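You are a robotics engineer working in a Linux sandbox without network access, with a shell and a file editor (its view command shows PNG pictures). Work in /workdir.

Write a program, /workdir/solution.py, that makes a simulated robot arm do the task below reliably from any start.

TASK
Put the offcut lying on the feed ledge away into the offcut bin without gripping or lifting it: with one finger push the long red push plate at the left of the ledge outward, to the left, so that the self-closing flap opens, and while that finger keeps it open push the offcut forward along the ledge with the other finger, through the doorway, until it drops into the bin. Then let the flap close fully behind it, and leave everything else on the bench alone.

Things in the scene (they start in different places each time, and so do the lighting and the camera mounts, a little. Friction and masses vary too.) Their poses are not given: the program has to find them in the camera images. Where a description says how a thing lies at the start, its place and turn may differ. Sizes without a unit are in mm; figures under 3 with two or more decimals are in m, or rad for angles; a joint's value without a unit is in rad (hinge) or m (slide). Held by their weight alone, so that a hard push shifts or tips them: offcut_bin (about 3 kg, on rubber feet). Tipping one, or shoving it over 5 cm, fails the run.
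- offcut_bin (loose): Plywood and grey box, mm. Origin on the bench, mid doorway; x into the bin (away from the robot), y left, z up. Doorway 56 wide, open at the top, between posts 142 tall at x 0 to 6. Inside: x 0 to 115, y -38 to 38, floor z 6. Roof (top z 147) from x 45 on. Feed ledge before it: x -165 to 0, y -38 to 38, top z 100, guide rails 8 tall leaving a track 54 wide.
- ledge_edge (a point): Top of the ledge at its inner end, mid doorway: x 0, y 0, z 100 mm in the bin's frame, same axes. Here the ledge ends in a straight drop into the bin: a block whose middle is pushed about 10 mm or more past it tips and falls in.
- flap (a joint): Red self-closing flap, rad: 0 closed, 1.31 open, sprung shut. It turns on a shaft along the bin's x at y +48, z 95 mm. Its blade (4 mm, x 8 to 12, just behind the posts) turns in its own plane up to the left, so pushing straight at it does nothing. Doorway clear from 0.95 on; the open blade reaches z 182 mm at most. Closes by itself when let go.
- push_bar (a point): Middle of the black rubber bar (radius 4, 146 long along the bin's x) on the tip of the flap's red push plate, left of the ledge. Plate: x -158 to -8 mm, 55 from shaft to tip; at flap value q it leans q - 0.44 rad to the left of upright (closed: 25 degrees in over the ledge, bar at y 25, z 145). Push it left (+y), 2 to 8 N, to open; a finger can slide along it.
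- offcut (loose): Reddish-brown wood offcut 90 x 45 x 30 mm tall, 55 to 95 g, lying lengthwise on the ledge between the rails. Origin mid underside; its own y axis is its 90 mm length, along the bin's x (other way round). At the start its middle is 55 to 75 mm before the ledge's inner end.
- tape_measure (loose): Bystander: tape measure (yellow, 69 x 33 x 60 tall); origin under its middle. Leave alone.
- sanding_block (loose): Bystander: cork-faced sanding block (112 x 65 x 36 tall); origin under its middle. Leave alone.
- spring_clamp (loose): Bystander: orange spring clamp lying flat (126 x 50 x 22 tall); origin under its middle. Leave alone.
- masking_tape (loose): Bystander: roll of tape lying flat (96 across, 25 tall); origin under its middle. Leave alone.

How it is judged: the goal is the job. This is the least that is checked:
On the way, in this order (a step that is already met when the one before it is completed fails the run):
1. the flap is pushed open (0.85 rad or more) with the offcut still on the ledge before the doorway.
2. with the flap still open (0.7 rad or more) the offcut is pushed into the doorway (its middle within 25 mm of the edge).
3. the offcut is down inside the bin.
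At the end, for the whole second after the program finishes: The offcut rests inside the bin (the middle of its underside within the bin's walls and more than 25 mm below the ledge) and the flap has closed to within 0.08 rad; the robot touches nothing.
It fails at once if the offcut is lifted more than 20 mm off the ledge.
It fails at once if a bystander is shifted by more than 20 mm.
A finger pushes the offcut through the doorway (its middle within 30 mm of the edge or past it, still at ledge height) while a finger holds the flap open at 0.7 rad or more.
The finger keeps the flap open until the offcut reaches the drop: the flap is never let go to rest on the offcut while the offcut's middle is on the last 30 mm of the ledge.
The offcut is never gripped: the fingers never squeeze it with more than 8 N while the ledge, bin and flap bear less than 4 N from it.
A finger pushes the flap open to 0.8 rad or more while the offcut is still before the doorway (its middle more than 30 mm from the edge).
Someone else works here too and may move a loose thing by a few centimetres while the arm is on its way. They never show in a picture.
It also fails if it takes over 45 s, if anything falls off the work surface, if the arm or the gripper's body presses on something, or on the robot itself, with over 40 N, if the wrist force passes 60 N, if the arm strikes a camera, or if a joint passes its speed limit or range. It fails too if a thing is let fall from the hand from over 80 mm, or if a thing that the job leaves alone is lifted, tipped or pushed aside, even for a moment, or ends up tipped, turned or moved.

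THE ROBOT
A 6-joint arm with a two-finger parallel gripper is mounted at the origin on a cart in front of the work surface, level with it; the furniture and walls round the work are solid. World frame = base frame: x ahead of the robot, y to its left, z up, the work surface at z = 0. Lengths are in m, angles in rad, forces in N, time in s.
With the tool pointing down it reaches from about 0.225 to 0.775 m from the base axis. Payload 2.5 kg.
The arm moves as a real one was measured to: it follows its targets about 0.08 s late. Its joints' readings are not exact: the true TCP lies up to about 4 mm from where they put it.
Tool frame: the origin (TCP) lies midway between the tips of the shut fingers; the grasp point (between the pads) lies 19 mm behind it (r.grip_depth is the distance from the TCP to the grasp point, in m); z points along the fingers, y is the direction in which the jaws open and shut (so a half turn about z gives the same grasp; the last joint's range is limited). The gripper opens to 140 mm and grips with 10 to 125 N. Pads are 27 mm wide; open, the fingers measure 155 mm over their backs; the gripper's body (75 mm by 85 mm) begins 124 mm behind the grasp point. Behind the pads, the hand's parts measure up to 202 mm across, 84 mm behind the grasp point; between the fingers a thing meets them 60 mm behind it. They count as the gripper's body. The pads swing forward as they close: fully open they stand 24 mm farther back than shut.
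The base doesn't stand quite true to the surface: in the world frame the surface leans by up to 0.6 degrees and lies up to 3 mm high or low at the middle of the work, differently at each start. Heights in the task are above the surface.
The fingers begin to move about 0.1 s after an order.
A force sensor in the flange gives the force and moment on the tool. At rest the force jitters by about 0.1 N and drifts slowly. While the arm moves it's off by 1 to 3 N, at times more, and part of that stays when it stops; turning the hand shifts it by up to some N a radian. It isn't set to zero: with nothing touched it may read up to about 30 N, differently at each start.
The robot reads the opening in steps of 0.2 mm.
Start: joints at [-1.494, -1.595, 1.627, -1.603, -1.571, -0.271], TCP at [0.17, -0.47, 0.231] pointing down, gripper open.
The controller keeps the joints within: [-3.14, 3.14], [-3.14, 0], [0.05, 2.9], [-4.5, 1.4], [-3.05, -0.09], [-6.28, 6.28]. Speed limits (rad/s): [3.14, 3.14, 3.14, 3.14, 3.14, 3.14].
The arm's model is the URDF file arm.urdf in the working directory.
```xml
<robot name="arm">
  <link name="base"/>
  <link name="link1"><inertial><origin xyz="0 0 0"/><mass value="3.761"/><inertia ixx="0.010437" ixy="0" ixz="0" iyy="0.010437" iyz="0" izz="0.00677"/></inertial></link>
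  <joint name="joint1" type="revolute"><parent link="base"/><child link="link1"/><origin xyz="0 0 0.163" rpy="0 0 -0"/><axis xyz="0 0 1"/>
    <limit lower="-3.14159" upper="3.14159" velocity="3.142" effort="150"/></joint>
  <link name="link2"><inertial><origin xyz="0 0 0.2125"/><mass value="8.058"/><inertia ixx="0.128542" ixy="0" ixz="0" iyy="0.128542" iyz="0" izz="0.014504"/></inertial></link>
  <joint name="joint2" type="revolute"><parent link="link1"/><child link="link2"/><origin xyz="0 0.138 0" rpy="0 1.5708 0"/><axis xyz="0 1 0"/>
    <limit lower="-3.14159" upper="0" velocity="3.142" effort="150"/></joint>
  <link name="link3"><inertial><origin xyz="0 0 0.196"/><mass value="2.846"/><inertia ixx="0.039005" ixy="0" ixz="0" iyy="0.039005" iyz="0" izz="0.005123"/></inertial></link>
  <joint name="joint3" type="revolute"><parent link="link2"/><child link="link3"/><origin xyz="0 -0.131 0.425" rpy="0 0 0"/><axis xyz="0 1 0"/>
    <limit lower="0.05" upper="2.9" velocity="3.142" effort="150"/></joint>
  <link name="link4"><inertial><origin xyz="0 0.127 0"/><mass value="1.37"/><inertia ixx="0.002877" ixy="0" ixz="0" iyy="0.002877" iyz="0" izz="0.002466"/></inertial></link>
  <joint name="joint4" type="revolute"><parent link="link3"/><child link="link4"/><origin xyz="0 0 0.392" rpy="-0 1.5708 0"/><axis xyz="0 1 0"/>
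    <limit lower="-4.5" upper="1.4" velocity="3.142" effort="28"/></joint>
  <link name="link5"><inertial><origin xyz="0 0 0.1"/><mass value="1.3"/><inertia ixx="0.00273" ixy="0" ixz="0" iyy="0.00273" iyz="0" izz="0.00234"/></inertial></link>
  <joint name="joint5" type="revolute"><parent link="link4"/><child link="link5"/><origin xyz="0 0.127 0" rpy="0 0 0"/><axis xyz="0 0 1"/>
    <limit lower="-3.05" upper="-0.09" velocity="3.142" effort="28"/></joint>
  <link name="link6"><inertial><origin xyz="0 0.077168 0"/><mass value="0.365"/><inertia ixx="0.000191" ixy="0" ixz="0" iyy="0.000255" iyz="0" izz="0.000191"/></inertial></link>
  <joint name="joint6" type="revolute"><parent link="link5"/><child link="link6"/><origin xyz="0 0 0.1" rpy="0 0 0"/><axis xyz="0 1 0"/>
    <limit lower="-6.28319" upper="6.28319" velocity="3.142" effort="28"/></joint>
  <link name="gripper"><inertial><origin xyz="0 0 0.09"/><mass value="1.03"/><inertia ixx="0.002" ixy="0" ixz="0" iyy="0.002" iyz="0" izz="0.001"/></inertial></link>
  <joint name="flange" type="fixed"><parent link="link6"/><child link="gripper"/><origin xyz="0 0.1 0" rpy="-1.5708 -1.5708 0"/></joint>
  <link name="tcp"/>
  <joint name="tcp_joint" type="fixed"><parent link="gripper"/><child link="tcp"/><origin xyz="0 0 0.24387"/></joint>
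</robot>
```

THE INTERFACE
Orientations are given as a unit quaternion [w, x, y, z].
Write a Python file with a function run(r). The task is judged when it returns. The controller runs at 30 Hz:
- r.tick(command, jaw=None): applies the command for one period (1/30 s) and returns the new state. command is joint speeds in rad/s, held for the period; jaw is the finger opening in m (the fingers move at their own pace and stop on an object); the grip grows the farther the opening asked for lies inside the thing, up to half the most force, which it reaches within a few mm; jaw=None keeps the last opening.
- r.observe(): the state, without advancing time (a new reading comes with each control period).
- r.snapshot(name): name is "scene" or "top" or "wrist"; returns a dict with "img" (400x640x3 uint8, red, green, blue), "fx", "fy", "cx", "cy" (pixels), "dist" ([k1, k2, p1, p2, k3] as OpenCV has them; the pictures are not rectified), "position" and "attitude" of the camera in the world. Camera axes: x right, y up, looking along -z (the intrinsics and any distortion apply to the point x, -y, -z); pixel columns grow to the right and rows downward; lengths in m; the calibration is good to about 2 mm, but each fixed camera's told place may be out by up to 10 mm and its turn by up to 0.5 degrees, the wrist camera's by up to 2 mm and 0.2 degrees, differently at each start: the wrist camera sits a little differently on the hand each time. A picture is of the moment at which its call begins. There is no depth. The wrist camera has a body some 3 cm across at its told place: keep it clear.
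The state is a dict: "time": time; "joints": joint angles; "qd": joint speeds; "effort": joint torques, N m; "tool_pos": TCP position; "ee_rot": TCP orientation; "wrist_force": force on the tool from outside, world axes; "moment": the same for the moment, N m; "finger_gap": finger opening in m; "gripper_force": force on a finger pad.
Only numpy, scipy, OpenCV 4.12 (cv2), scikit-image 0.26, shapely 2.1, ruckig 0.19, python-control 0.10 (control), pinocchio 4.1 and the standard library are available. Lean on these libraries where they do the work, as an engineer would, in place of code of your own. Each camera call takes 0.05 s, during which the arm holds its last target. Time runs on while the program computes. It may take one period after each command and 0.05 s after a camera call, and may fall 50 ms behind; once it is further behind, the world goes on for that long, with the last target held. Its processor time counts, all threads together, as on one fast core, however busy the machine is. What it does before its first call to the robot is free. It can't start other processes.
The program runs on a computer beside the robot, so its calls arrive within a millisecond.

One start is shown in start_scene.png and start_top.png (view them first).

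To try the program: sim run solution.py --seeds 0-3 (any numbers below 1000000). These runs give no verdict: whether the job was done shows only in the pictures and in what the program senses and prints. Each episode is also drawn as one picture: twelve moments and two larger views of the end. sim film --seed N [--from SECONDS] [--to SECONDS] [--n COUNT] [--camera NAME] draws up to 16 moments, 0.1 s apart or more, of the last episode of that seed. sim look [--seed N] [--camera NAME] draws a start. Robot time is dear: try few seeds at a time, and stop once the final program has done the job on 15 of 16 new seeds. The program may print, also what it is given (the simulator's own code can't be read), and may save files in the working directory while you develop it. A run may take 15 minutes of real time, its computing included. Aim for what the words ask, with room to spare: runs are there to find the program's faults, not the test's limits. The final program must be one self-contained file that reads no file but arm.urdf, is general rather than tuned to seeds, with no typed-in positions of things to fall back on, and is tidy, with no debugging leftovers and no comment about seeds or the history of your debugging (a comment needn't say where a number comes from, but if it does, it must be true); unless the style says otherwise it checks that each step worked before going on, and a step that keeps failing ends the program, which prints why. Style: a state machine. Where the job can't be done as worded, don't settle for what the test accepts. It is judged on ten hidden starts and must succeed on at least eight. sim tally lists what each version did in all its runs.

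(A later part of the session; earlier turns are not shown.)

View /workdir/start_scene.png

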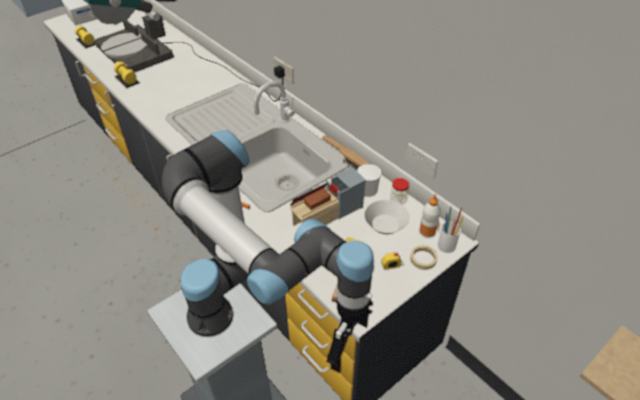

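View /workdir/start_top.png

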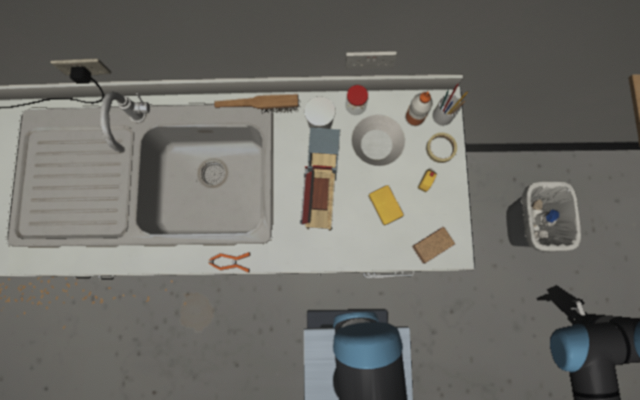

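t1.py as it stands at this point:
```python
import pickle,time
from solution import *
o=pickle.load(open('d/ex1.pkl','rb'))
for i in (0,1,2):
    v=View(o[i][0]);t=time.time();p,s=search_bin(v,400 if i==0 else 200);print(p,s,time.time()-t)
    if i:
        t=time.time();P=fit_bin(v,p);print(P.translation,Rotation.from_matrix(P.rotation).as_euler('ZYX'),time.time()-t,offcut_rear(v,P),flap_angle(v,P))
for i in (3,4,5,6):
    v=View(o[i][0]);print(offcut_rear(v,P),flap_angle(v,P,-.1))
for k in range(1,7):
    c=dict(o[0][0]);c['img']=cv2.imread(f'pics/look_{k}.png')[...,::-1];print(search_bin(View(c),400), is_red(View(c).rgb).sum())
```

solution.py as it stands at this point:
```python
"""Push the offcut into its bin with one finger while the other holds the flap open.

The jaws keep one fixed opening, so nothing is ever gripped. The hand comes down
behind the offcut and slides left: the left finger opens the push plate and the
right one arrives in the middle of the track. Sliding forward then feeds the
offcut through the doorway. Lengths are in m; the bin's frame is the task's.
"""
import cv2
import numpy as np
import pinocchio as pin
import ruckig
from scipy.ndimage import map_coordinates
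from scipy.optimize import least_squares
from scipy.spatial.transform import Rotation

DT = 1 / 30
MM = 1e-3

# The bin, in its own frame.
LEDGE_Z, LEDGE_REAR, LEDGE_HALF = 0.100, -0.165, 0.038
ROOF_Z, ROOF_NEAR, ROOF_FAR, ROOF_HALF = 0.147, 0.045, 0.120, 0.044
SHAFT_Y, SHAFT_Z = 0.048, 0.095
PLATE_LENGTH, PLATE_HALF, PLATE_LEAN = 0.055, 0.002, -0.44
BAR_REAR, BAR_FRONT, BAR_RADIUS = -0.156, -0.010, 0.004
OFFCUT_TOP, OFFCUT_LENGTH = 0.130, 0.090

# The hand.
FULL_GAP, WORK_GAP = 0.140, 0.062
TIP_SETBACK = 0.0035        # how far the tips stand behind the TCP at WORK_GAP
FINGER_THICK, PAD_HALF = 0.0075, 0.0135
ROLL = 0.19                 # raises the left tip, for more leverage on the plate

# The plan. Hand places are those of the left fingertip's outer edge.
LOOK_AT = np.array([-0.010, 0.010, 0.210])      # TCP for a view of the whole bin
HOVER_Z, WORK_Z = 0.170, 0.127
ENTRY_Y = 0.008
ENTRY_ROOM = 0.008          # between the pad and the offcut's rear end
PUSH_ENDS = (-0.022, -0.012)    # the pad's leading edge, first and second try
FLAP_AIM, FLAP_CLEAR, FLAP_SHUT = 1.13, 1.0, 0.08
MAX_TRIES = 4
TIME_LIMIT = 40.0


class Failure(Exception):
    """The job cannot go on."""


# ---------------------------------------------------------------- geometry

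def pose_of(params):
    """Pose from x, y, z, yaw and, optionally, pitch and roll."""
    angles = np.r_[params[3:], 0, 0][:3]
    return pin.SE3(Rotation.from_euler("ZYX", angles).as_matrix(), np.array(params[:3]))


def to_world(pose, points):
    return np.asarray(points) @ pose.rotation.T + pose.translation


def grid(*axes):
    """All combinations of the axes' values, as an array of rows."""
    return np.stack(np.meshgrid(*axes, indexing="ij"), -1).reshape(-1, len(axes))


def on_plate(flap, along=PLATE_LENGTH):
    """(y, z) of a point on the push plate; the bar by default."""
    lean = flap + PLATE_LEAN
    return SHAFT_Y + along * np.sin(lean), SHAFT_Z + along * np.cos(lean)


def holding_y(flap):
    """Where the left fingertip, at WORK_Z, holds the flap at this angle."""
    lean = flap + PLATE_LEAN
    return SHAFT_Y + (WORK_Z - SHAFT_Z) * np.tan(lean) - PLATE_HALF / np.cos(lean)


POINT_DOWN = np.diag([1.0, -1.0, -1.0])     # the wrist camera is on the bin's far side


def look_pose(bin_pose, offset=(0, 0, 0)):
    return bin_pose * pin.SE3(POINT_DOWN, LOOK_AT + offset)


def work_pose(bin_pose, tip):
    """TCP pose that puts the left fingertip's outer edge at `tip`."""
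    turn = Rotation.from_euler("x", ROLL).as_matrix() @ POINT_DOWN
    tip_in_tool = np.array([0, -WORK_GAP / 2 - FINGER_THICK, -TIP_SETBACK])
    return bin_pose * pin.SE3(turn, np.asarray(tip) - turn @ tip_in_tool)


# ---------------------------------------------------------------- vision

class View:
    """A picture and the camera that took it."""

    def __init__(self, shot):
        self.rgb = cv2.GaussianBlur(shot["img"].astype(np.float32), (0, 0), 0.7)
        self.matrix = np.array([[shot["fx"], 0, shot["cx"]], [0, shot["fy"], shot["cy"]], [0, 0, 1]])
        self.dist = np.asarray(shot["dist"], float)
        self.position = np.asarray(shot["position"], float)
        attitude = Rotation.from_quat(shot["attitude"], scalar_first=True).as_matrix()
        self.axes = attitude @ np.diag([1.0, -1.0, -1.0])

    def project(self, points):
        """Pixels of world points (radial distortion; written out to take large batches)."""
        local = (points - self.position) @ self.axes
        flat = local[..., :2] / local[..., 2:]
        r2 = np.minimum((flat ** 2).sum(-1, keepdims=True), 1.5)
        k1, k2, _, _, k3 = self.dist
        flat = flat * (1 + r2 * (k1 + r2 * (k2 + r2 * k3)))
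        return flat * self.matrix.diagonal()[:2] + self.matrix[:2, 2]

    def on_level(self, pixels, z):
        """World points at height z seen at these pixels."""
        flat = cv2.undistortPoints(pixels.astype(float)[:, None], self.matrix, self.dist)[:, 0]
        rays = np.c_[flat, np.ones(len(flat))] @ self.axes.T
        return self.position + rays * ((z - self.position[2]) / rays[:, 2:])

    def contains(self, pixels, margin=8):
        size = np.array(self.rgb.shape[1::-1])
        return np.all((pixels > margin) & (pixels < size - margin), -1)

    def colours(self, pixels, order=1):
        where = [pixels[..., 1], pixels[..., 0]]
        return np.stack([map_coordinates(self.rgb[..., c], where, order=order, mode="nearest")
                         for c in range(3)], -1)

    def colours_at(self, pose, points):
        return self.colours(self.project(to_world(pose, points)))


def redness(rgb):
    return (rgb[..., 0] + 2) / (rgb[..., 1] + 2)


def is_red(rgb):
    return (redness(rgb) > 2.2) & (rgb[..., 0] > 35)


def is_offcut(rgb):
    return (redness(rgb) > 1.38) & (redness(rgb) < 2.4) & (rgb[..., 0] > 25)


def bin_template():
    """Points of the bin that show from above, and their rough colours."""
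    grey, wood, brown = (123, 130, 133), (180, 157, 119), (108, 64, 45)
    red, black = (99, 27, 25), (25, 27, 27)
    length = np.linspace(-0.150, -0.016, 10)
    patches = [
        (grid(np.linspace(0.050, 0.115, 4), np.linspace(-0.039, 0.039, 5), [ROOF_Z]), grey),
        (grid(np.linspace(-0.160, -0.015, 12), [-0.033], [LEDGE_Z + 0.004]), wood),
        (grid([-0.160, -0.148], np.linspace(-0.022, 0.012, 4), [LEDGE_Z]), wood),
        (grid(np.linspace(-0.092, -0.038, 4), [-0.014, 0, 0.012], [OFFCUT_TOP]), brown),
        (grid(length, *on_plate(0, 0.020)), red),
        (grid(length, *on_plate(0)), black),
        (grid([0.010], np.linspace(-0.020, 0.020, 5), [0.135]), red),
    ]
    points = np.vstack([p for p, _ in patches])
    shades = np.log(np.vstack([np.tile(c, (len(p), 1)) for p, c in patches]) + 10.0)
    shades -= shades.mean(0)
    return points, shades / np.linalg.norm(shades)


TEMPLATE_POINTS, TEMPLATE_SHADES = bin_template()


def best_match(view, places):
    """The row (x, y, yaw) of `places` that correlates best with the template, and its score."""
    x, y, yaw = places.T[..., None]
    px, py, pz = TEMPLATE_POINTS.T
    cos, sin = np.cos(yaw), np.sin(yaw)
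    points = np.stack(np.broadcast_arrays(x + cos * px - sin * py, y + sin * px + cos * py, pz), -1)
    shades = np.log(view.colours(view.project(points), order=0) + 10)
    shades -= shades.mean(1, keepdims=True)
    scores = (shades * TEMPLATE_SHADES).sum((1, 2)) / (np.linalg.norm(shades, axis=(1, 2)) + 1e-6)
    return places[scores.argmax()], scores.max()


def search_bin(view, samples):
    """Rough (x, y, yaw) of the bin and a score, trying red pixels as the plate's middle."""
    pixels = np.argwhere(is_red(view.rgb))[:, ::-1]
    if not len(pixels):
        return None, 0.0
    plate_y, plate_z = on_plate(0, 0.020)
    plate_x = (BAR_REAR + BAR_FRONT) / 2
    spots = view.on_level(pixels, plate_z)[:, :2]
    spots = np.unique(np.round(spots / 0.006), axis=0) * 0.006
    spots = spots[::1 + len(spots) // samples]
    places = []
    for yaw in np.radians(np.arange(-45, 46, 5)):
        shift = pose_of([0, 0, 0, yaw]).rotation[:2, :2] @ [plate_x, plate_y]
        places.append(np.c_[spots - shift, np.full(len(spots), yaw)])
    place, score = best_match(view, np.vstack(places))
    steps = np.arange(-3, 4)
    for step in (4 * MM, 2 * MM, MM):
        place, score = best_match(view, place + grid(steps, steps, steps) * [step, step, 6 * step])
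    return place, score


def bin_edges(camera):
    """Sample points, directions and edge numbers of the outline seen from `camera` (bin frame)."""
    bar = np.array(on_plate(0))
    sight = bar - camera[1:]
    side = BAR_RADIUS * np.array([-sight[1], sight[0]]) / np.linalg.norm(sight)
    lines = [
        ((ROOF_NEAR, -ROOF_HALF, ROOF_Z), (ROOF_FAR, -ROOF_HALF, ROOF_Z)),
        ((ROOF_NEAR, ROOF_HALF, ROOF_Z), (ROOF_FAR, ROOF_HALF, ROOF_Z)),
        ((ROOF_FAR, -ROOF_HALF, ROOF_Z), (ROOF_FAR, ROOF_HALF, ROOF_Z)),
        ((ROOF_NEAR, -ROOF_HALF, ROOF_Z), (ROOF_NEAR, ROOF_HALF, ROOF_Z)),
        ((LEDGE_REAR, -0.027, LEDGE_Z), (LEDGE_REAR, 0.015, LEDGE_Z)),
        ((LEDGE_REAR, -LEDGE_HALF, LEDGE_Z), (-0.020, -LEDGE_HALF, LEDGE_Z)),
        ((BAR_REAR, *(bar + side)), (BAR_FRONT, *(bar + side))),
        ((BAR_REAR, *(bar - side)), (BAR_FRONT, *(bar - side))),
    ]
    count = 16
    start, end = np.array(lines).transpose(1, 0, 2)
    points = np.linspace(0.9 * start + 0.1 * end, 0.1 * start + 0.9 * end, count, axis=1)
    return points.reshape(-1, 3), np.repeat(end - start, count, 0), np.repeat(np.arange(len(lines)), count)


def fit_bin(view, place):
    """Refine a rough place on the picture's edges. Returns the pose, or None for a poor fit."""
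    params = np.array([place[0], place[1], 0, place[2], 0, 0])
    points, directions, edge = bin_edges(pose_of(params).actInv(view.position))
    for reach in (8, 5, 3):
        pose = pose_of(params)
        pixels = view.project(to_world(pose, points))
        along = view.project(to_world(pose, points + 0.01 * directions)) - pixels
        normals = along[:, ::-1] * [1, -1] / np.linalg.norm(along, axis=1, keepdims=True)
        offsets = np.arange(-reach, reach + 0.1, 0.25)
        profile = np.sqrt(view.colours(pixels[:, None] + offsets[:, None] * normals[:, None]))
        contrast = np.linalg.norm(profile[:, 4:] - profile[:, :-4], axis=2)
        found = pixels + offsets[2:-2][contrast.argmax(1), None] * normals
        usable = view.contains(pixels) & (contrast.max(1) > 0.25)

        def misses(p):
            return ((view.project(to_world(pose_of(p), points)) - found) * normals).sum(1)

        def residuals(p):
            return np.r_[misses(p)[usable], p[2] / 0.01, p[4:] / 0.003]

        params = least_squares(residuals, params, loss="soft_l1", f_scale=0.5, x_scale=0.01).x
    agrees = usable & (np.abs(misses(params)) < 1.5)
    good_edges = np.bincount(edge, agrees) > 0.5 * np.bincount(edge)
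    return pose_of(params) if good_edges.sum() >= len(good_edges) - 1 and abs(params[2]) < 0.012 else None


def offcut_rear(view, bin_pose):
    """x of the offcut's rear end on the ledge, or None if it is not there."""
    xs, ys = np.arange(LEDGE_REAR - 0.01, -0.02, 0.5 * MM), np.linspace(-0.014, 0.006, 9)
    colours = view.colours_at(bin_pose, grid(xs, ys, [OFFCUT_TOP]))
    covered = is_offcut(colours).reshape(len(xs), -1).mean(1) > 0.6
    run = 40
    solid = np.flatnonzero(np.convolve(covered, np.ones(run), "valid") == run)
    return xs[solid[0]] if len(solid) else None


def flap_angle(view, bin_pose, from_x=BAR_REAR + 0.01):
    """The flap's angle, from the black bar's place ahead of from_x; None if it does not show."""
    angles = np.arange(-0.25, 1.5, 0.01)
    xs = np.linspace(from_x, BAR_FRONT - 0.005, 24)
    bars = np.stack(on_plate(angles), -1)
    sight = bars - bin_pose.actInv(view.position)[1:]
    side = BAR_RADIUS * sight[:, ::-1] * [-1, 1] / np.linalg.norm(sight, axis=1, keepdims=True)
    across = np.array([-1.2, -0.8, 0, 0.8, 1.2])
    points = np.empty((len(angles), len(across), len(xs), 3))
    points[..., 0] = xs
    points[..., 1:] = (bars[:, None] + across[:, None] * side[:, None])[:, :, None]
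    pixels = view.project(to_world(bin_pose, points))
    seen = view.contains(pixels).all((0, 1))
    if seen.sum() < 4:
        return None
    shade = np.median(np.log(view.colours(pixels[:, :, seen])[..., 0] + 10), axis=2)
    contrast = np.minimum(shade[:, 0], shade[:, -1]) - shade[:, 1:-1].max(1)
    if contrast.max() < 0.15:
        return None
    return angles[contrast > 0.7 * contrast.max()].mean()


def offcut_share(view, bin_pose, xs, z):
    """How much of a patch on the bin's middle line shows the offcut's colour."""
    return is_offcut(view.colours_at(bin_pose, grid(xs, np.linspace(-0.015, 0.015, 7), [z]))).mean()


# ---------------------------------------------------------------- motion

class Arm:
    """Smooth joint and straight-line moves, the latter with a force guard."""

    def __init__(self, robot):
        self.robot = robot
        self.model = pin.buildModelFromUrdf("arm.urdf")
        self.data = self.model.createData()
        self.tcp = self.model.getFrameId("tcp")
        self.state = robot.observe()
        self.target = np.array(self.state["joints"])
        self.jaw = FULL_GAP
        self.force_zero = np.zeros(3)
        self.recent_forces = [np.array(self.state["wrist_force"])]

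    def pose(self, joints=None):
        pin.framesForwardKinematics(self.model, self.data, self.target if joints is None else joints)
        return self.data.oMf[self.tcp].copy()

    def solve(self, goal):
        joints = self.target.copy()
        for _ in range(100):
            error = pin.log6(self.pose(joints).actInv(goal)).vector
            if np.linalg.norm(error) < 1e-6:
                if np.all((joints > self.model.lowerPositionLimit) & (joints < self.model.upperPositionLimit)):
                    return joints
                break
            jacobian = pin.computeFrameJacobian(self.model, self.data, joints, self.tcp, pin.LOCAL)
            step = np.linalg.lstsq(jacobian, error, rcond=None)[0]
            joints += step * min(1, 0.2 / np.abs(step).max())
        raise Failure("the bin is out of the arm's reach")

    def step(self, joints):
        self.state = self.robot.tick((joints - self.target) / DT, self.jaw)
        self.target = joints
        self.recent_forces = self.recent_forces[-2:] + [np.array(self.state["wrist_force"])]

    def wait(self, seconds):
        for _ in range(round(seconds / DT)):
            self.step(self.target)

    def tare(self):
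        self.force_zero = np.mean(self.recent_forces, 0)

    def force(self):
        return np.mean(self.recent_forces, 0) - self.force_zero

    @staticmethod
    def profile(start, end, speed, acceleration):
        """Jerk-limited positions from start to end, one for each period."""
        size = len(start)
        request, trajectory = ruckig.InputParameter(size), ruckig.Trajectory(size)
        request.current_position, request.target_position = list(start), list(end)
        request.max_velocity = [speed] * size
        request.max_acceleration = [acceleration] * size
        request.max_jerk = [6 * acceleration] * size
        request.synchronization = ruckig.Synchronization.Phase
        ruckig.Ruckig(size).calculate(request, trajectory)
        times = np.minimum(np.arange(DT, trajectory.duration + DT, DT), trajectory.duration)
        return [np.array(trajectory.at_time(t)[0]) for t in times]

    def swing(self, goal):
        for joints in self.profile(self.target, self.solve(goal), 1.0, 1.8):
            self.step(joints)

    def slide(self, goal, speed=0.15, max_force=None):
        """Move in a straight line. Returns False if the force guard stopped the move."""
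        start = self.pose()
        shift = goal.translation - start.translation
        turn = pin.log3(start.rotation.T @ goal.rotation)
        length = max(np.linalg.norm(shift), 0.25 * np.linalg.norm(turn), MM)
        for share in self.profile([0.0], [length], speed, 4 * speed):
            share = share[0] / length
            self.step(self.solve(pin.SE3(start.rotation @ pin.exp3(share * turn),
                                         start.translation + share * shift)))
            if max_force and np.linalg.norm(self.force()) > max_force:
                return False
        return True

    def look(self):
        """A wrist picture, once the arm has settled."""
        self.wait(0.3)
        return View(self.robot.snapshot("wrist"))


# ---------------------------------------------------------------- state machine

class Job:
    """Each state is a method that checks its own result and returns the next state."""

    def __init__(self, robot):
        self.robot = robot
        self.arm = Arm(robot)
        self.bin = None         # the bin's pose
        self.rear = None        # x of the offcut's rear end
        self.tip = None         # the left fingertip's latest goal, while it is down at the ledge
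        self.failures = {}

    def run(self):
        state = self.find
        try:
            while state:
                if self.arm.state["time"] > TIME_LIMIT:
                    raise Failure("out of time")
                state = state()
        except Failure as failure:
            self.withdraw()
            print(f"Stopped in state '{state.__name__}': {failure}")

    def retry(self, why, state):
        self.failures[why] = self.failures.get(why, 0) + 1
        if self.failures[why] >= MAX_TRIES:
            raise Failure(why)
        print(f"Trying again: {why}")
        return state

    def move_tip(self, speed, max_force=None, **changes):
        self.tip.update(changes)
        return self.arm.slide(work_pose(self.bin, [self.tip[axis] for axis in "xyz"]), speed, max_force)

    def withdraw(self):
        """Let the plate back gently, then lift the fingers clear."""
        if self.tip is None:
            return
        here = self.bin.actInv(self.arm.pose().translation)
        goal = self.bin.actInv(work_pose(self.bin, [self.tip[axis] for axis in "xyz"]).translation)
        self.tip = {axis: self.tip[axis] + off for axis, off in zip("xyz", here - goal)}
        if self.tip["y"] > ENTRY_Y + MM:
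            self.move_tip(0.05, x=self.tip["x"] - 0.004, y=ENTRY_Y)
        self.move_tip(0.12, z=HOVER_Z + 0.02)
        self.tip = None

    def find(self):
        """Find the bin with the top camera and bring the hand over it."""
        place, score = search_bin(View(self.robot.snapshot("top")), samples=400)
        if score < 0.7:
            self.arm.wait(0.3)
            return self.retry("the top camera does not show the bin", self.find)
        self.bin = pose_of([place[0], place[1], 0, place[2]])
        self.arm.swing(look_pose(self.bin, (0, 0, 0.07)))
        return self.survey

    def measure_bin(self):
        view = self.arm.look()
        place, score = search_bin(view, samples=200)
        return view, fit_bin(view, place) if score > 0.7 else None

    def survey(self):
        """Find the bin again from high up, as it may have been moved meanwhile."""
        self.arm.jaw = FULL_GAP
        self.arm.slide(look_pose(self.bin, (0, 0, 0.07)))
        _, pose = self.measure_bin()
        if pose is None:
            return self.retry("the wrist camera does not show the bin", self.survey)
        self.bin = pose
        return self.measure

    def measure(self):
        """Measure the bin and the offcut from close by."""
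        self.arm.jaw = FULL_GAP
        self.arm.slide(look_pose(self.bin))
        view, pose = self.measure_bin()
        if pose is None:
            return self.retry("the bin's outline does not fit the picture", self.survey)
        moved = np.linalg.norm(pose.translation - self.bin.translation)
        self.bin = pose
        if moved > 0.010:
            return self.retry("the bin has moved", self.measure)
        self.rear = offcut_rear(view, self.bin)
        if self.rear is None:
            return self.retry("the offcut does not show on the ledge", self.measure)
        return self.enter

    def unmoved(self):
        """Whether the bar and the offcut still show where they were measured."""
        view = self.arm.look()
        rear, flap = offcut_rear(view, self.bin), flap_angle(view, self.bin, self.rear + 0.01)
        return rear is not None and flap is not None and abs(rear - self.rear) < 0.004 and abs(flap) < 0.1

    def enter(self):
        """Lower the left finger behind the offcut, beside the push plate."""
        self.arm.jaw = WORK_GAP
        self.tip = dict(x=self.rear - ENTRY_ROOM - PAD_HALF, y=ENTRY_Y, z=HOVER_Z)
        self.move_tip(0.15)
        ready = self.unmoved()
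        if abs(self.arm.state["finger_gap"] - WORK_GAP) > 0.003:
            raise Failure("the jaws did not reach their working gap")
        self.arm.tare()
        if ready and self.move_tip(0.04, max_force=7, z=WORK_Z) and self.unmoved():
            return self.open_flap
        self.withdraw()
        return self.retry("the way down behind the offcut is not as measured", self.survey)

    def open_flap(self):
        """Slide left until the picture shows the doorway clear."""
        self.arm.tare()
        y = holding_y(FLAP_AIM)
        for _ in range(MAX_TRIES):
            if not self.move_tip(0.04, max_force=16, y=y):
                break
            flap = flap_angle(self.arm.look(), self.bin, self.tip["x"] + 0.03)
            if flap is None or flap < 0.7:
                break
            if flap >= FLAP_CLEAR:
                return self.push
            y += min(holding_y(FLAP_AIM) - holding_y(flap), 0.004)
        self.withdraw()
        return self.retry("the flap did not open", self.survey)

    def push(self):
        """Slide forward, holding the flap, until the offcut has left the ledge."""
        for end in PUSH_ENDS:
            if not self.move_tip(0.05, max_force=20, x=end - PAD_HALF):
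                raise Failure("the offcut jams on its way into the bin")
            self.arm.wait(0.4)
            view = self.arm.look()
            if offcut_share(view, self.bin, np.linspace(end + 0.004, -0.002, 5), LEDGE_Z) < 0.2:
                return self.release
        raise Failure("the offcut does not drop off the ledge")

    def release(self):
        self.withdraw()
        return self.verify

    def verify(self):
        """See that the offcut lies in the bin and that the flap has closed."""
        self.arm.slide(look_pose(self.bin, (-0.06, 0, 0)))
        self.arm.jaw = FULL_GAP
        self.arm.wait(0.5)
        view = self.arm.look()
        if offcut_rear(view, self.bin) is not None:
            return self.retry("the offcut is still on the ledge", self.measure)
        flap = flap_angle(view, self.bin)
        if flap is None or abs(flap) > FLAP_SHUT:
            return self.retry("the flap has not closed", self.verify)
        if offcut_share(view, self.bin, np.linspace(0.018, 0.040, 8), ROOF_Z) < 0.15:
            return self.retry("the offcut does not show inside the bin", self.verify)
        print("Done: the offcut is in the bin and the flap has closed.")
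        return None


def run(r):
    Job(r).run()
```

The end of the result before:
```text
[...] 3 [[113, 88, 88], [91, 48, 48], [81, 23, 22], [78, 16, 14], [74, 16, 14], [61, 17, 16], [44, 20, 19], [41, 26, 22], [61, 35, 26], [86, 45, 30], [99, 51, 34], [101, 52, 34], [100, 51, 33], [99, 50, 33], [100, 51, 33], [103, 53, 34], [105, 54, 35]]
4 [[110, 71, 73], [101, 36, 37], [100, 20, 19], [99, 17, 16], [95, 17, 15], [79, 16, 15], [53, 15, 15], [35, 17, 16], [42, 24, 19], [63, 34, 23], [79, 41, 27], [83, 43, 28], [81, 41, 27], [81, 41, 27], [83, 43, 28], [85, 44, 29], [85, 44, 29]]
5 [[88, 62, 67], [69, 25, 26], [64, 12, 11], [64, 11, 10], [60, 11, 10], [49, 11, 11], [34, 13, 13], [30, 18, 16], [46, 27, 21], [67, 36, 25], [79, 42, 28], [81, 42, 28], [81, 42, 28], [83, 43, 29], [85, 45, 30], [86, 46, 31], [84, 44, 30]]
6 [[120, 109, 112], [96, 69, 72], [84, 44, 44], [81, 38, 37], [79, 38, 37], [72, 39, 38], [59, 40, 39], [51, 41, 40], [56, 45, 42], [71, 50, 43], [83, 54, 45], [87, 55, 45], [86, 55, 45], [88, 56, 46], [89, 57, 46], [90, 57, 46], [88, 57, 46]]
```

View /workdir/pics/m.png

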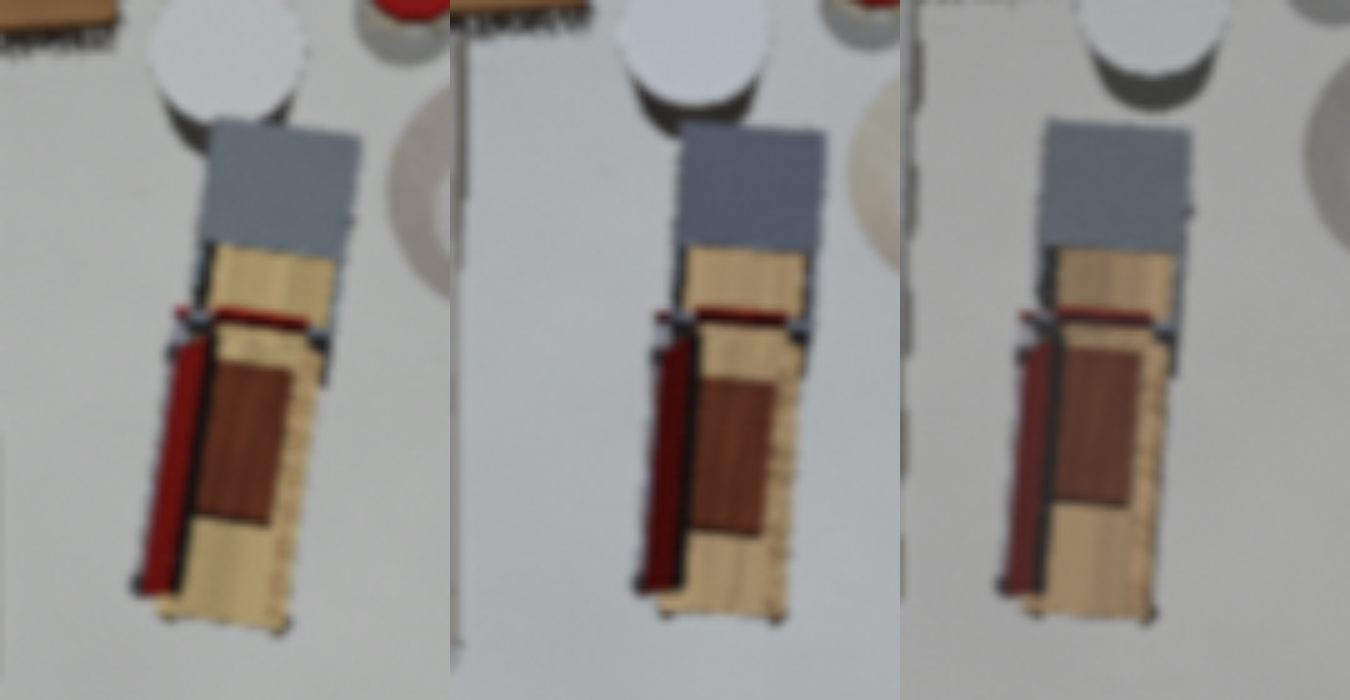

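```bash
cd /workdir; python - <<'E'
s=open('solution.py').read()
s=s.replace('''    """A picture and the camera that took it."""

    def __init__(self, shot):
        self.rgb = cv2.GaussianBlur(shot["img"].astype(np.float32), (0, 0), 0.7)
''','''    """A picture, cleared of haze and of the light's tint, and the camera that took it."""

    def __init__(self, shot):
        rgb = cv2.GaussianBlur(shot["img"].astype(np.float32), (0, 0), 0.7)
        sample = rgb[::4, ::4].reshape(-1, 3)
        black = max(np.percentile(sample.min(1), 0.2) - 8, 0)
        white = np.percentile(sample, 90, axis=0)
        self.rgb = np.maximum(rgb - black, 0) * (185 / np.maximum(white - black, 1))
''')
s=s.replace("(redness(rgb) > 2.2) & (rgb[..., 0] > 35)","(redness(rgb) > 1.6) & (rgb[..., 0] > 35)")
s=s.replace("(redness(rgb) > 1.38) & (redness(rgb) < 2.4)","(redness(rgb) > 1.35) & (redness(rgb) < 2.6)")
s=s.replace("samples=400","samples=800").replace("samples=200","samples=400")
open('solution.py','w').write(s)
E
sed -i 's/400 if i==0 else 200/800 if i==0 else 400/; s/(c),400/(c),800/' t1.py; python t1.py
cat > hook.py <<'E'

import pickle
_LOG=dict(ticks=[],shots=[])
def _wrap(name):
    f=globals()[name]
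    def g(*a,**k):
        v=f(*a,**k)
        if name=='fit_bin' and v is not None: t=(np.round(v.translation*1000,1),np.round(Rotation.from_matrix(v.rotation).as_euler('ZYX'),4))
        elif name=='search_bin': t=round(v[1],3),v[0].round(3)
        else: t=v if v is None else round(float(v),4)
        print('  ',name,t); return v
    globals()[name]=g
for _n in 'fit_bin search_bin offcut_rear flap_angle offcut_share'.split(): _wrap(_n)
class _R:
    def __init__(s,r): s.r=r; s.s=r.observe(); s.st=''
    def observe(s): return s.r.observe()
    def tick(s,c,j=None):
        s.s=s.r.tick(c,j); _LOG['ticks'].append((s.st,s.s,_LOG['job'].arm.force())); return s.s
    def snapshot(s,n):
        c=s.r.snapshot(n); _LOG['shots'].append((s.st,c,s.s,_LOG['job'].bin.homogeneous if _LOG['job'].bin is not None else None)); return c
def run(r):
    R=_R(r); j=Job(R); _LOG['job']=j
    def w(n):
        f=getattr(j,n)
        def g():
            R.st=n; k=len(_LOG['ticks']); print(n,round(R.s['time'],2)); v=f()
            if n in('enter','open_flap','push','release'):
                F=np.array([t[2] for t in _LOG['ticks'][k:]]); print('   Fmax',np.linalg.norm(F,axis=1).max().round(1),'end',F[-1].round(1),'gap',R.s['finger_gap'])
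            return v
        g.__name__=n; setattr(j,n,g)
    for n in 'find survey measure enter open_flap push release verify'.split(): w(n)
    j.run(); del _LOG['job']
    key=int(abs(_LOG['shots'][0][1]['position'][0])*1e6)
    print('log',key); pickle.dump(_LOG,open(f'd/log_{key}.pkl','wb'))
E
cat solution.py hook.py > dev.py; sim run dev.py --seeds 0
```

```text
[ 0.5228832   0.1477058  -0.22253293] 0.9654749908110636 0.1771252155303955
[ 0.5168832   0.1517058  -0.18653293] 0.9964923560118744 0.13666915893554688
[0.51659535 0.15178786 0.0046351 ] [-0.19127417 -0.00127154  0.00043129] 0.018668174743652344 -0.10299999999999995 2.220446049250313e-16
[ 0.5168832   0.1507058  -0.18653293] 0.9959593260519994 0.15152835845947266
[0.5164302  0.15143457 0.00334235] [-0.19088154 -0.00068328  0.00051508] 0.015227079391479492 -0.10299999999999995 2.220446049250313e-16
-0.10299999999999995 2.220446049250313e-16
-0.10299999999999995 None
-0.10349999999999995 0.02000000000000024
-0.10299999999999995 -0.014999999999999791
(array([0.63259488, 0.1785314 , 0.19853293]), np.float64(0.9623051283562056)) 1435
(array([ 0.6048832 ,  0.1337058 , -0.15653293]), np.float64(0.9510534631248501)) 1433
(array([0.571     , 0.16251879, 0.036     ]), np.float64(0.9697466072765775)) 1354
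(array([ 0.6058832 ,  0.1107058 , -0.14453293]), np.float64(0.9678127238645723)) 1514
(array([ 0.61024315,  0.0924351 , -0.06926646]), np.float64(0.9564309123022363)) 1397
(array([ 0.60924315,  0.1414351 , -0.08726646]), np.float64(0.9671086531370647)) 1148
seed 0: ran (18.89 s, 0.29 s of it while the program computed)
  peaks (forces smoothed over 0.04 s; joint_speed as a share of its limit): {'wrist_N': 3.49, 'joint_speed': 0.32}
  printed:
    find 0.0
       search_bin (np.float64(0.965), array([ 0.523,  0.148, -0.223]))
    survey 2.42
       search_bin (np.float64(0.996), array([ 0.517,  0.151, -0.193]))
       fit_bin (array([517.1, 151.9,   3.3]), array([-0.1898, -0.003 ,  0.0002]))
    measure 2.95
       search_bin (np.float64(0.997), array([ 0.517,  0.15 , -0.193]))
       fit_bin (array([517. , 151.5,   3.4]), array([-0.1893, -0.002 ,  0.0006]))
       offcut_rear -0.103
    enter 4.27
       offcut_rear -0.1035
       flap_angle 0.0
       offcut_rear -0.1035
       flap_angle -0.005
       Fmax 10.7 end [-0.1  0.1  0.1] gap 0.061932
    open_flap 7.86
       flap_angle 1.11
       Fmax 4.2 end [-1.2 -3.6 -0.1] gap 0.061932
    push 10.24
       offcut_share 0.0
       Fmax 4.8 end [-2.6 -1.5  0.9] gap 0.061932
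    release 13.19
       Fmax 3.3 end [-0.5 -0.2 -0.2] gap 0.061932
    verify 15.91
       offcut_rear None
       flap_angle 0.005
       offcut_share 0.75
    Done: the offcut is in the bin and the flap has closed.
    log 316198
seed 0 drawn, picture: /workdir/pics/film_3_0.png
1 run
```

```bash
cd /workdir; cat > show.py <<'E'
import pickle,sys,cv2,numpy as np
L=pickle.load(open(f'd/log_{sys.argv[1]}.pkl','rb'))
I=[c['img'][...,::-1] for st,c,s,b in L['shots']][-6:]
cv2.imwrite('pics/m.png',np.vstack([np.hstack(I[0:2]),np.hstack(I[2:4]),np.hstack(I[4:6])]))
if len(sys.argv)>2:
  for st,s,f in L['ticks'][::4]:
    if st in('open_flap','push','release'):print(st,round(s['time'],2),(s['tool_pos']*1000).round(1),f.round(1),s['finger_gap'],round(s['gripper_force'],1))
E
python show.py 316198 1; sim film --seed 0 --from 11.2 --to 12.8 --n 12 --camera wrist
```

View /workdir/pics/m.png

```text
open_flap 8.04 [389.  146.4 119.5] [-0.   0.   0.1] 0.061932 0.0
open_flap 8.18 [389.2 147.5 119.5] [ 0.1 -0.1  0.2] 0.061932 0.0
open_flap 8.31 [389.9 151.  119.4] [-0.5 -0.5  0.2] 0.061932 0.0
open_flap 8.44 [390.9 156.1 119.5] [-0.7 -0.9 -0. ] 0.061932 0.0
open_flap 8.57 [391.9 161.3 119.5] [-0.4 -0.3 -0.3] 0.061932 0.9
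open_flap 8.71 [392.9 166.4 119.5] [-1.  -3.   0.7] 0.061932 0.8
open_flap 8.84 [393.9 171.7 119.5] [-0.3 -2.4  0.8] 0.061932 0.7
open_flap 8.97 [394.9 176.9 119.5] [-1.  -2.5  0.6] 0.061932 0.7
open_flap 9.11 [396.  182.1 119.5] [-1.1 -2.7  1.3] 0.061932 1.2
open_flap 9.24 [397.  187.3 119.6] [-1.4 -3.   2.3] 0.061932 1.2
open_flap 9.38 [397.9 192.4 119.4] [-0.3 -3.2 -0.6] 0.061932 1.2
open_flap 9.51 [398.8 197.6 119.3] [-1.  -3.6 -1.2] 0.061932 1.2
open_flap 9.64 [399.8 202.8 119.3] [-0.8 -3.8 -1.2] 0.061932 1.1
open_flap 9.78 [400.6 206.8 119.4] [-1.1 -3.7 -0.6] 0.061932 1.1
open_flap 9.91 [400.9 208.5 119.4] [-0.9 -3.4 -0.2] 0.061932 1.1
open_flap 10.04 [400.9 208.7 119.4] [-1.  -3.7 -0.2] 0.061932 1.1
open_flap 10.18 [400.9 208.7 119.4] [-1.4 -3.6  0.1] 0.061932 1.1
push 10.36 [400.9 208.7 119.4] [-1.2 -3.6  0. ] 0.061932 1.1
push 10.49 [401.3 208.6 119.3] [-1.8 -3.4 -0.1] 0.061932 1.1
push 10.62 [404.2 208.3 119.4] [-3.3 -1.8  1.2] 0.061932 1.1
push 10.76 [409.8 207.2 119.5] [-2.9 -1.8  1.4] 0.061932 1.4
push 10.89 [416.3 206.  119.5] [-3.9 -1.8  1.4] 0.061932 1.3
push 11.03 [422.8 204.7 119.5] [-3.4 -1.3  0.8] 0.061932 1.3
push 11.16 [429.4 203.4 119.5] [-3.5 -1.6  1.2] 0.061932 1.2
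push 11.29 [435.9 202.2 119.5] [-3.8 -1.3  1.1] 0.061932 1.2
push 11.43 [442.5 200.9 119.5] [-3.8 -1.4  1. ] 0.061932 1.2
push 11.56 [449.  199.7 119.5] [-3.4 -1.4  0.7] 0.061932 1.2
push 11.69 [455.6 198.4 119.5] [-3.6 -1.4  1.5] 0.061932 1.2
push 11.82 [462.1 197.2 119.6] [-3.4 -1.6  1.3] 0.061932 1.2
push 11.96 [468.7 195.9 119.6] [-3.3 -1.7  1.3] 0.061932 1.3
push 12.09 [475.2 194.7 119.6] [-3.5 -1.3  1.1] 0.061932 1.3
push 12.22 [481.6 193.4 119.6] [-3.3 -1.4  1.2] 0.061932 1.2
push 12.36 [486.4 192.5 119.7] [-3.2 -0.9  1.2] 0.061932 1.1
push 12.49 [488.1 192.2 119.6] [-3.2 -1.1  1. ] 0.061932 1.1
push 12.62 [488.3 192.1 119.6] [-2.9 -1.2  1. ] 0.061932 1.1
push 12.76 [488.3 192.1 119.6] [-2.5 -1.3  1.1] 0.061932 1.1
push 12.89 [488.3 192.1 119.6] [-2.5 -1.4  0.9] 0.061932 1.1
push 13.03 [488.3 192.1 119.6] [-2.5 -1.5  1.1] 0.061932 1.1
push 13.16 [488.3 192.1 119.6] [-2.5 -1.5  0.9] 0.061932 1.1
release 13.34 [488.3 192.1 119.6] [-2.4 -1.4  0.8] 0.061932 1.1
release 13.47 [488.2 191.4 119.8] [-2.5 -0.6  1.7] 0.061932 1.1
release 13.61 [487.5 187.7 119.9] [-0.7 -0.   2.5] 0.061932 1.1
release 13.74 [486.  181.7 119.9] [-0.3 -0.7  2.5] 0.061932 1.1
release 13.88 [484.3 175.2 119.9] [-0.5 -1.3  2.8] 0.061932 1.1
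release 14.01 [482.7 168.6 119.9] [-0.5 -1.7  2.5] 0.061932 1.0
release 14.14 [480.8 162.2 119.6] [ 1.1 -1.5 -0.4] 0.061932 0.6
release 14.28 [479.  155.8 119.6] [-0.1 -0.5 -1.2] 0.061932 0.5
release 14.41 [477.4 149.4 119.6] [-0.3 -0.6 -1.1] 0.061932 0.4
release 14.54 [475.7 143.  119.6] [-0.2  0.1 -0.8] 0.061932 0.0
release 14.68 [474.1 136.7 119.6] [-0.2 -0.  -0.3] 0.061932 0.0
release 14.81 [473.  132.1 119.6] [-0.3 -0.  -0.3] 0.061932 0.0
release 14.94 [472.6 130.4 119.7] [-0.3 -0.1 -0.4] 0.061932 0.0
release 15.07 [472.4 130.3 119.8] [-0.3  0.3 -0.4] 0.061932 0.0
release 15.21 [472.3 130.3 123.2] [-0.5  0.3 -0.8] 0.061932 0.0
release 15.34 [472.3 130.3 134.1] [-0.2 -0.  -1.6] 0.061932 0.0
release 15.47 [472.4 130.3 149.5] [-0.2 -0.5 -0.5] 0.061932 0.0
release 15.61 [472.5 130.3 165.3] [-0.4 -0.6 -0.5] 0.061932 0.0
release 15.74 [472.5 130.3 177.5] [ 0.5 -0.2 -0.1] 0.061932 0.0
release 15.88 [472.5 130.3 182.2] [-0.5 -0.1 -0.3] 0.061932 0.0
picture: /workdir/pics/part_0_0.png
```

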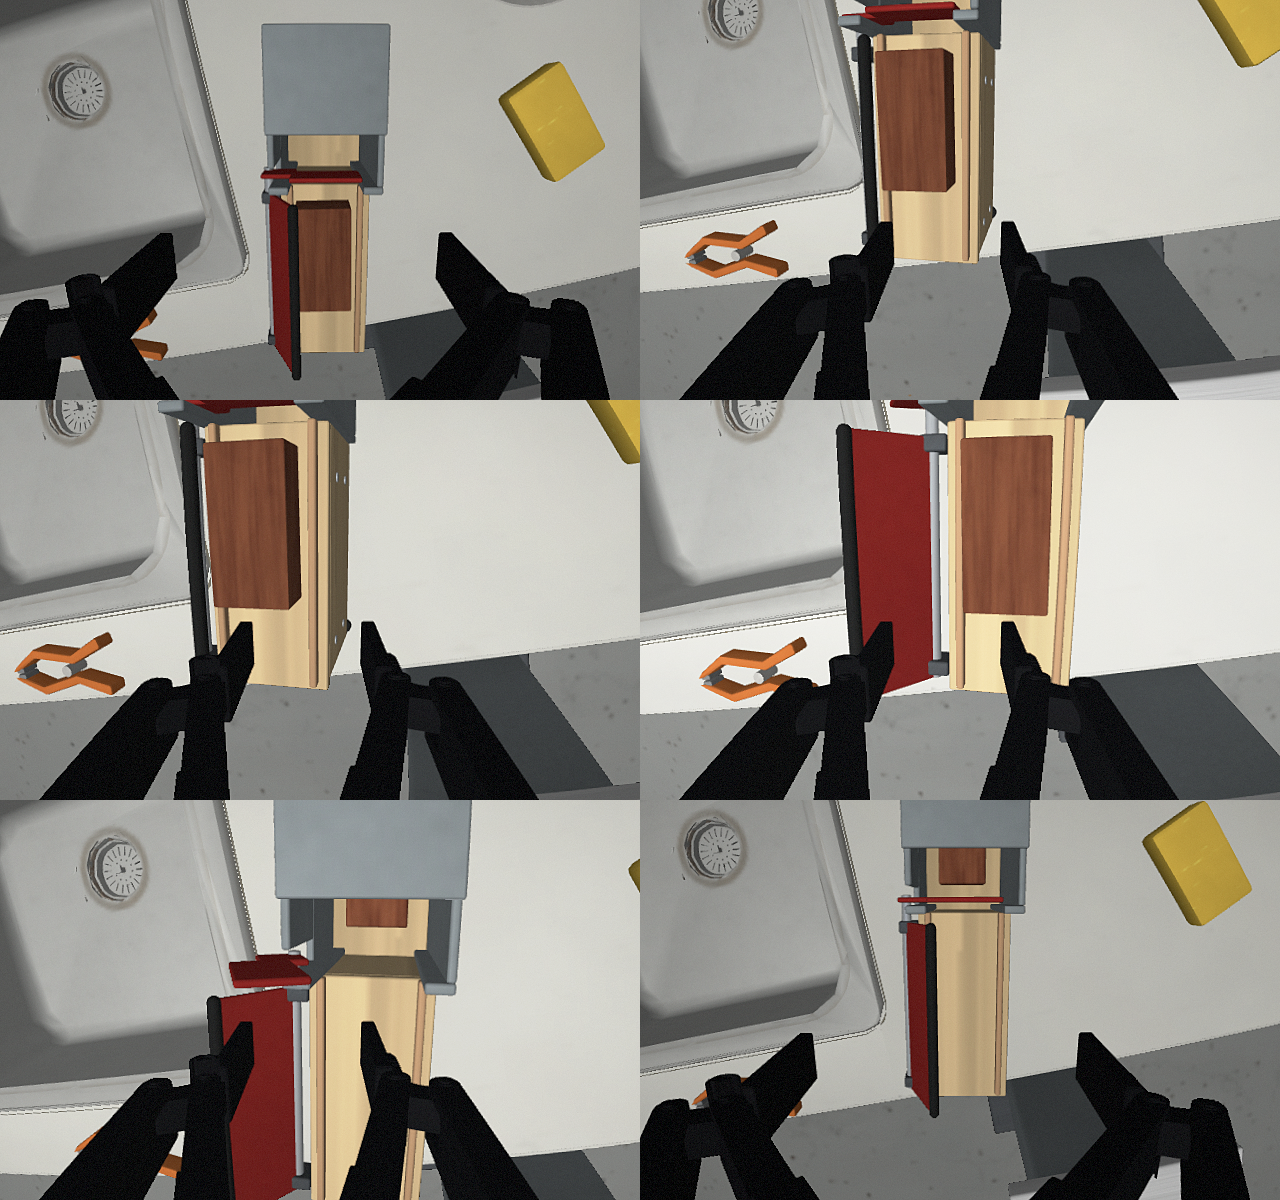

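View /workdir/pics/part_0_0.png

```bash
cd /workdir; sim run dev.py --seeds 1-6
```

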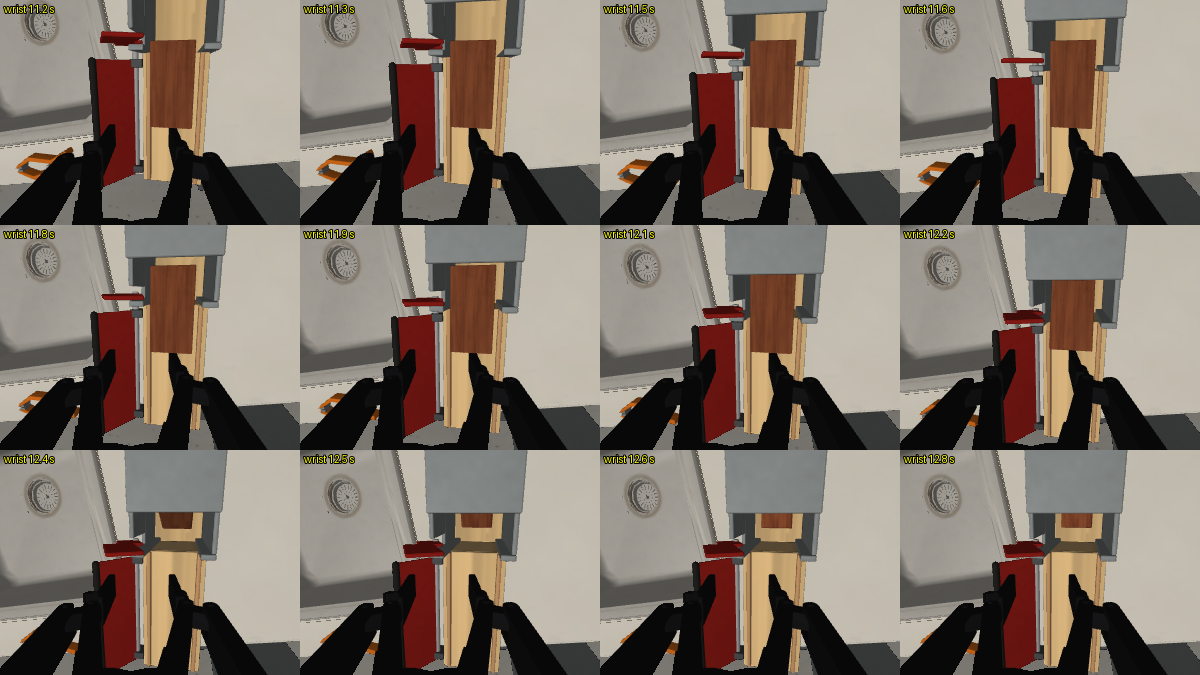

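```text
seed 1: ran (20.24 s, 0.16 s of it while the program computed)
  peaks (forces smoothed over 0.04 s; joint_speed as a share of its limit): {'wrist_N': 3.82, 'joint_speed': 0.32}
  printed:
    find 0.0
       search_bin (np.float64(0.957), array([0.595, 0.164, 0.175]))
    survey 2.46
       search_bin (np.float64(0.964), array([0.605, 0.16 , 0.199]))
       fit_bin (array([599.2, 185.7,   6.9]), array([ 0.1786, -0.0099,  0.2086]))
    measure 2.99
       search_bin (np.float64(0.963), array([0.606, 0.16 , 0.181]))
       fit_bin (array([603.8, 155. ,   2.2]), array([ 0.1746, -0.0006,  0.001 ]))
    Trying again: the bin has moved
    measure 4.24
       search_bin (np.float64(0.967), array([0.608, 0.16 , 0.193]))
       fit_bin (array([ 6.024e+02,  1.555e+02, -1.000e-01]), array([ 0.1835,  0.0088, -0.0005]))
       offcut_rear -0.113
    enter 5.39
       offcut_rear -0.113
       flap_angle 0.005
       offcut_rear -0.113
       flap_angle -0.005
       Fmax 3.8 end [-1.  -0.3  0.4] gap 0.061932
    open_flap 9.01
       flap_angle 1.135
       Fmax 4.6 end [ 1.2 -3.4 -1. ] gap 0.061932
    push 11.39
       offcut_share 0.0
       Fmax 4.2 end [-1.4 -1.8  0.2] gap 0.061932
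    release 14.54
       Fmax 3.1 end [ 0.3  0.5 -0.8] gap 0.061932
    verify 17.26
       offcut_rear None
       flap_angle 0.01
       offcut_share 0.75
    Done: the offcut is in the bin and the flap has closed.
    log 322356
seed 2: ran (20.09 s, 0.41 s of it while the program computed)
  peaks (forces smoothed over 0.04 s; joint_speed as a share of its limit): {'wrist_N': 3.9, 'joint_speed': 0.32}
  printed:
    find 0.0
       search_bin (np.float64(0.956), array([ 0.592,  0.123, -0.163]))
    survey 2.4
       search_bin (np.float64(0.989), array([ 0.585,  0.124, -0.157]))
       fit_bin (array([585.9, 136.8,   1.2]), array([-0.1642, -0.0026,  0.0957]))
    measure 2.93
       search_bin (np.float64(0.99), array([ 0.585,  0.124, -0.157]))
       fit_bin (array([ 5.835e+02,  1.231e+02, -5.000e-01]), array([-0.1623, -0.0014, -0.0005]))
    Trying again: the bin has moved
    measure 4.29
       search_bin (np.float64(0.986), array([ 0.585,  0.124, -0.157]))
       fit_bin (array([ 5.836e+02,  1.233e+02, -2.000e-01]), array([-0.1617, -0.0012,  0.0003]))
       offcut_rear -0.107
    enter 5.33
       offcut_rear -0.1075
       flap_angle 0.0
       offcut_rear -0.1075
       flap_angle -0.01
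       Fmax 8.6 end [-0.8 -0.2  0.1] gap 0.061932
    open_flap 8.96
       flap_angle 1.12
       Fmax 4.1 end [-0.5 -3.6 -0.6] gap 0.061932
    push 11.34
       offcut_share 0.0
       Fmax 4.2 end [-2.1 -1.2  0.7] gap 0.061932
    release 14.39
       Fmax 3.0 end [ 0.4  0.2 -0.6] gap 0.061932
    verify 17.11
       offcut_rear None
       flap_angle 0.0
       offcut_share 0.625
    Done: the offcut is in the bin and the flap has closed.
    log 298046
seed 3: ran (20.23 s, 0.38 s of it while the program computed)
  peaks (forces smoothed over 0.04 s; joint_speed as a share of its limit): {'wrist_N': 3.57, 'joint_speed': 0.32}
  printed:
    find 0.0
       search_bin (np.float64(0.972), array([0.549, 0.148, 0.024]))
    survey 2.43
       search_bin (np.float64(0.997), array([0.552, 0.156, 0.03 ]))
       fit_bin (array([544.8, 160.7,   5.8]), array([0.0387, 0.0394, 0.0208]))
    measure 2.97
       search_bin (np.float64(0.993), array([0.552, 0.159, 0.054]))
       fit_bin (array([551.9, 158.2,  -0.8]), array([ 0.0362, -0.0073,  0.    ]))
    Trying again: the bin has moved
    measure 4.28
       search_bin (np.float64(0.997), array([0.552, 0.161, 0.036]))
       fit_bin (array([ 5.510e+02,  1.581e+02, -5.000e-01]), array([ 0.0362, -0.0039,  0.0008]))
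       offcut_rear -0.1165
    enter 5.22
       offcut_rear -0.117
       flap_angle -0.01
       offcut_rear -0.117
       flap_angle -0.015
       Fmax 2.7 end [-0.3 -0.1 -0. ] gap 0.061932
    open_flap 8.9
       flap_angle 1.06
       Fmax 4.1 end [ 0.  -3.2 -0.5] gap 0.061932
    push 11.28
       offcut_share 0.0
       Fmax 4.3 end [-1.9 -1.9  1.2] gap 0.061932
    release 14.53
       Fmax 3.3 end [ 0.4  0.2 -0.3] gap 0.061932
    verify 17.25
       offcut_rear None
       flap_angle 0.005
       offcut_share 0.75
    Done: the offcut is in the bin and the flap has closed.
    log 301231
seed 4: ran (18.77 s, 0.1 s of it while the program computed)
  peaks (forces smoothed over 0.04 s; joint_speed as a share of its limit): {'wrist_N': 3.66, 'joint_speed': 0.32}
  printed:
    find 0.0
       search_bin (np.float64(0.965), array([ 0.605,  0.089, -0.199]))
    survey 2.32
       search_bin (np.float64(0.987), array([ 0.619,  0.092, -0.169]))
       fit_bin (array([616.7,  89.7,   1.7]), array([-0.1627,  0.0007, -0.0014]))
    measure 2.85
       search_bin (np.float64(0.988), array([ 0.619,  0.092, -0.163]))
       fit_bin (array([616.5,  89.4,   1.5]), array([-0.1621,  0.0019, -0.0019]))
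       offcut_rear -0.107
    enter 4.1
       offcut_rear -0.1075
       flap_angle 0.01
       offcut_rear -0.1075
       flap_angle 0.0
       Fmax 5.5 end [-0.2  0.1  0.3] gap 0.061932
    open_flap 7.63
       flap_angle 1.15
       Fmax 4.4 end [-0.6 -4.1 -0.9] gap 0.061932
    push 10.02
       offcut_share 0.0
       Fmax 4.6 end [-2.4 -1.4  1.3] gap 0.061932
    release 13.07
       Fmax 3.6 end [-0.5 -0.2 -0.1] gap 0.061932
    verify 15.78
       offcut_rear None
       flap_angle 0.005
       offcut_share 0.875
    Done: the offcut is in the bin and the flap has closed.
    log 321672
seed 5: ran (19.23 s, 0.27 s of it while the program computed)
  peaks (forces smoothed over 0.04 s; joint_speed as a share of its limit): {'wrist_N': 4.11, 'joint_speed': 0.32}
  printed:
    find 0.0
       search_bin (np.float64(0.963), array([ 0.597,  0.075, -0.093]))
    survey 2.29
       search_bin (np.float64(0.994), array([ 0.604,  0.075, -0.087]))
       fit_bin (array([602.9,  77.8,  -2. ]), array([-0.0844, -0.0013, -0.    ]))
    measure 2.83
       search_bin (np.float64(0.993), array([ 0.604,  0.075, -0.081]))
       fit_bin (array([602.9,  77.8,  -2.1]), array([-0.0845, -0.0001,  0.001 ]))
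       offcut_rear -0.1185
    enter 4.15
       offcut_rear -0.1185
       flap_angle 0.005
       offcut_rear -0.1185
       flap_angle 0.0
       Fmax 10.0 end [-0.6  0.1  0.3] gap 0.061932
    open_flap 7.87
       flap_angle 1.155
       Fmax 4.6 end [-0.1 -3.9 -0.9] gap 0.061932
    push 10.25
       offcut_share 0.0
       Fmax 4.8 end [-3.5 -1.8  1.3] gap 0.061932
    release 13.53
       Fmax 4.0 end [ 0.2 -0.6 -0.5] gap 0.061932
    verify 16.25
       offcut_rear None
       flap_angle 0.0
       offcut_share 0.6607
    Done: the offcut is in the bin and the flap has closed.
    log 288398
seed 6: ran (18.72 s, 0.18 s of it while the program computed)
  peaks (forces smoothed over 0.04 s; joint_speed as a share of its limit): {'wrist_N': 3.54, 'joint_speed': 0.32}
  printed:
    find 0.0
       search_bin (np.float64(0.97), array([ 0.583,  0.122, -0.063]))
    survey 2.36
       search_bin (np.float64(0.996), array([ 0.585,  0.124, -0.057]))
       fit_bin (array([585. , 126.8,   4.8]), array([-0.0465,  0.0007, -0.0004]))
    measure 2.89
       search_bin (np.float64(0.997), array([ 0.586,  0.124, -0.045]))
       fit_bin (array([584.4, 126.6,   3.7]), array([-0.0464,  0.0041, -0.0005]))
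       offcut_rear -0.1
    enter 4.11
       offcut_rear -0.0995
       flap_angle 0.0
       offcut_rear -0.0995
       flap_angle -0.005
       Fmax 9.8 end [-0.5  0.1  0.5] gap 0.061932
    open_flap 7.72
       flap_angle 1.08
       Fmax 4.5 end [-0.3 -3.2 -1.1] gap 0.061932
    push 10.1
       offcut_share 0.0
       Fmax 4.2 end [-2.4 -2.   0.8] gap 0.061932
    release 13.02
       Fmax 3.1 end [-0.1  0.4 -0.5] gap 0.061932
    verify 15.73
       offcut_rear None
       flap_angle 0.005
       offcut_share 0.75
    Done: the offcut is in the bin and the flap has closed.
    log 304420
seed 1 drawn, picture: /workdir/pics/film_9_1.png
seed 2 drawn, picture: /workdir/pics/film_9_2.png
seed 3 drawn, picture: /workdir/pics/film_9_3.png
seed 4 drawn, picture: /workdir/pics/film_9_4.png
seed 5 drawn, picture: /workdir/pics/film_9_5.png
seed 6 drawn, picture: /workdir/pics/film_9_6.png
6 run
```

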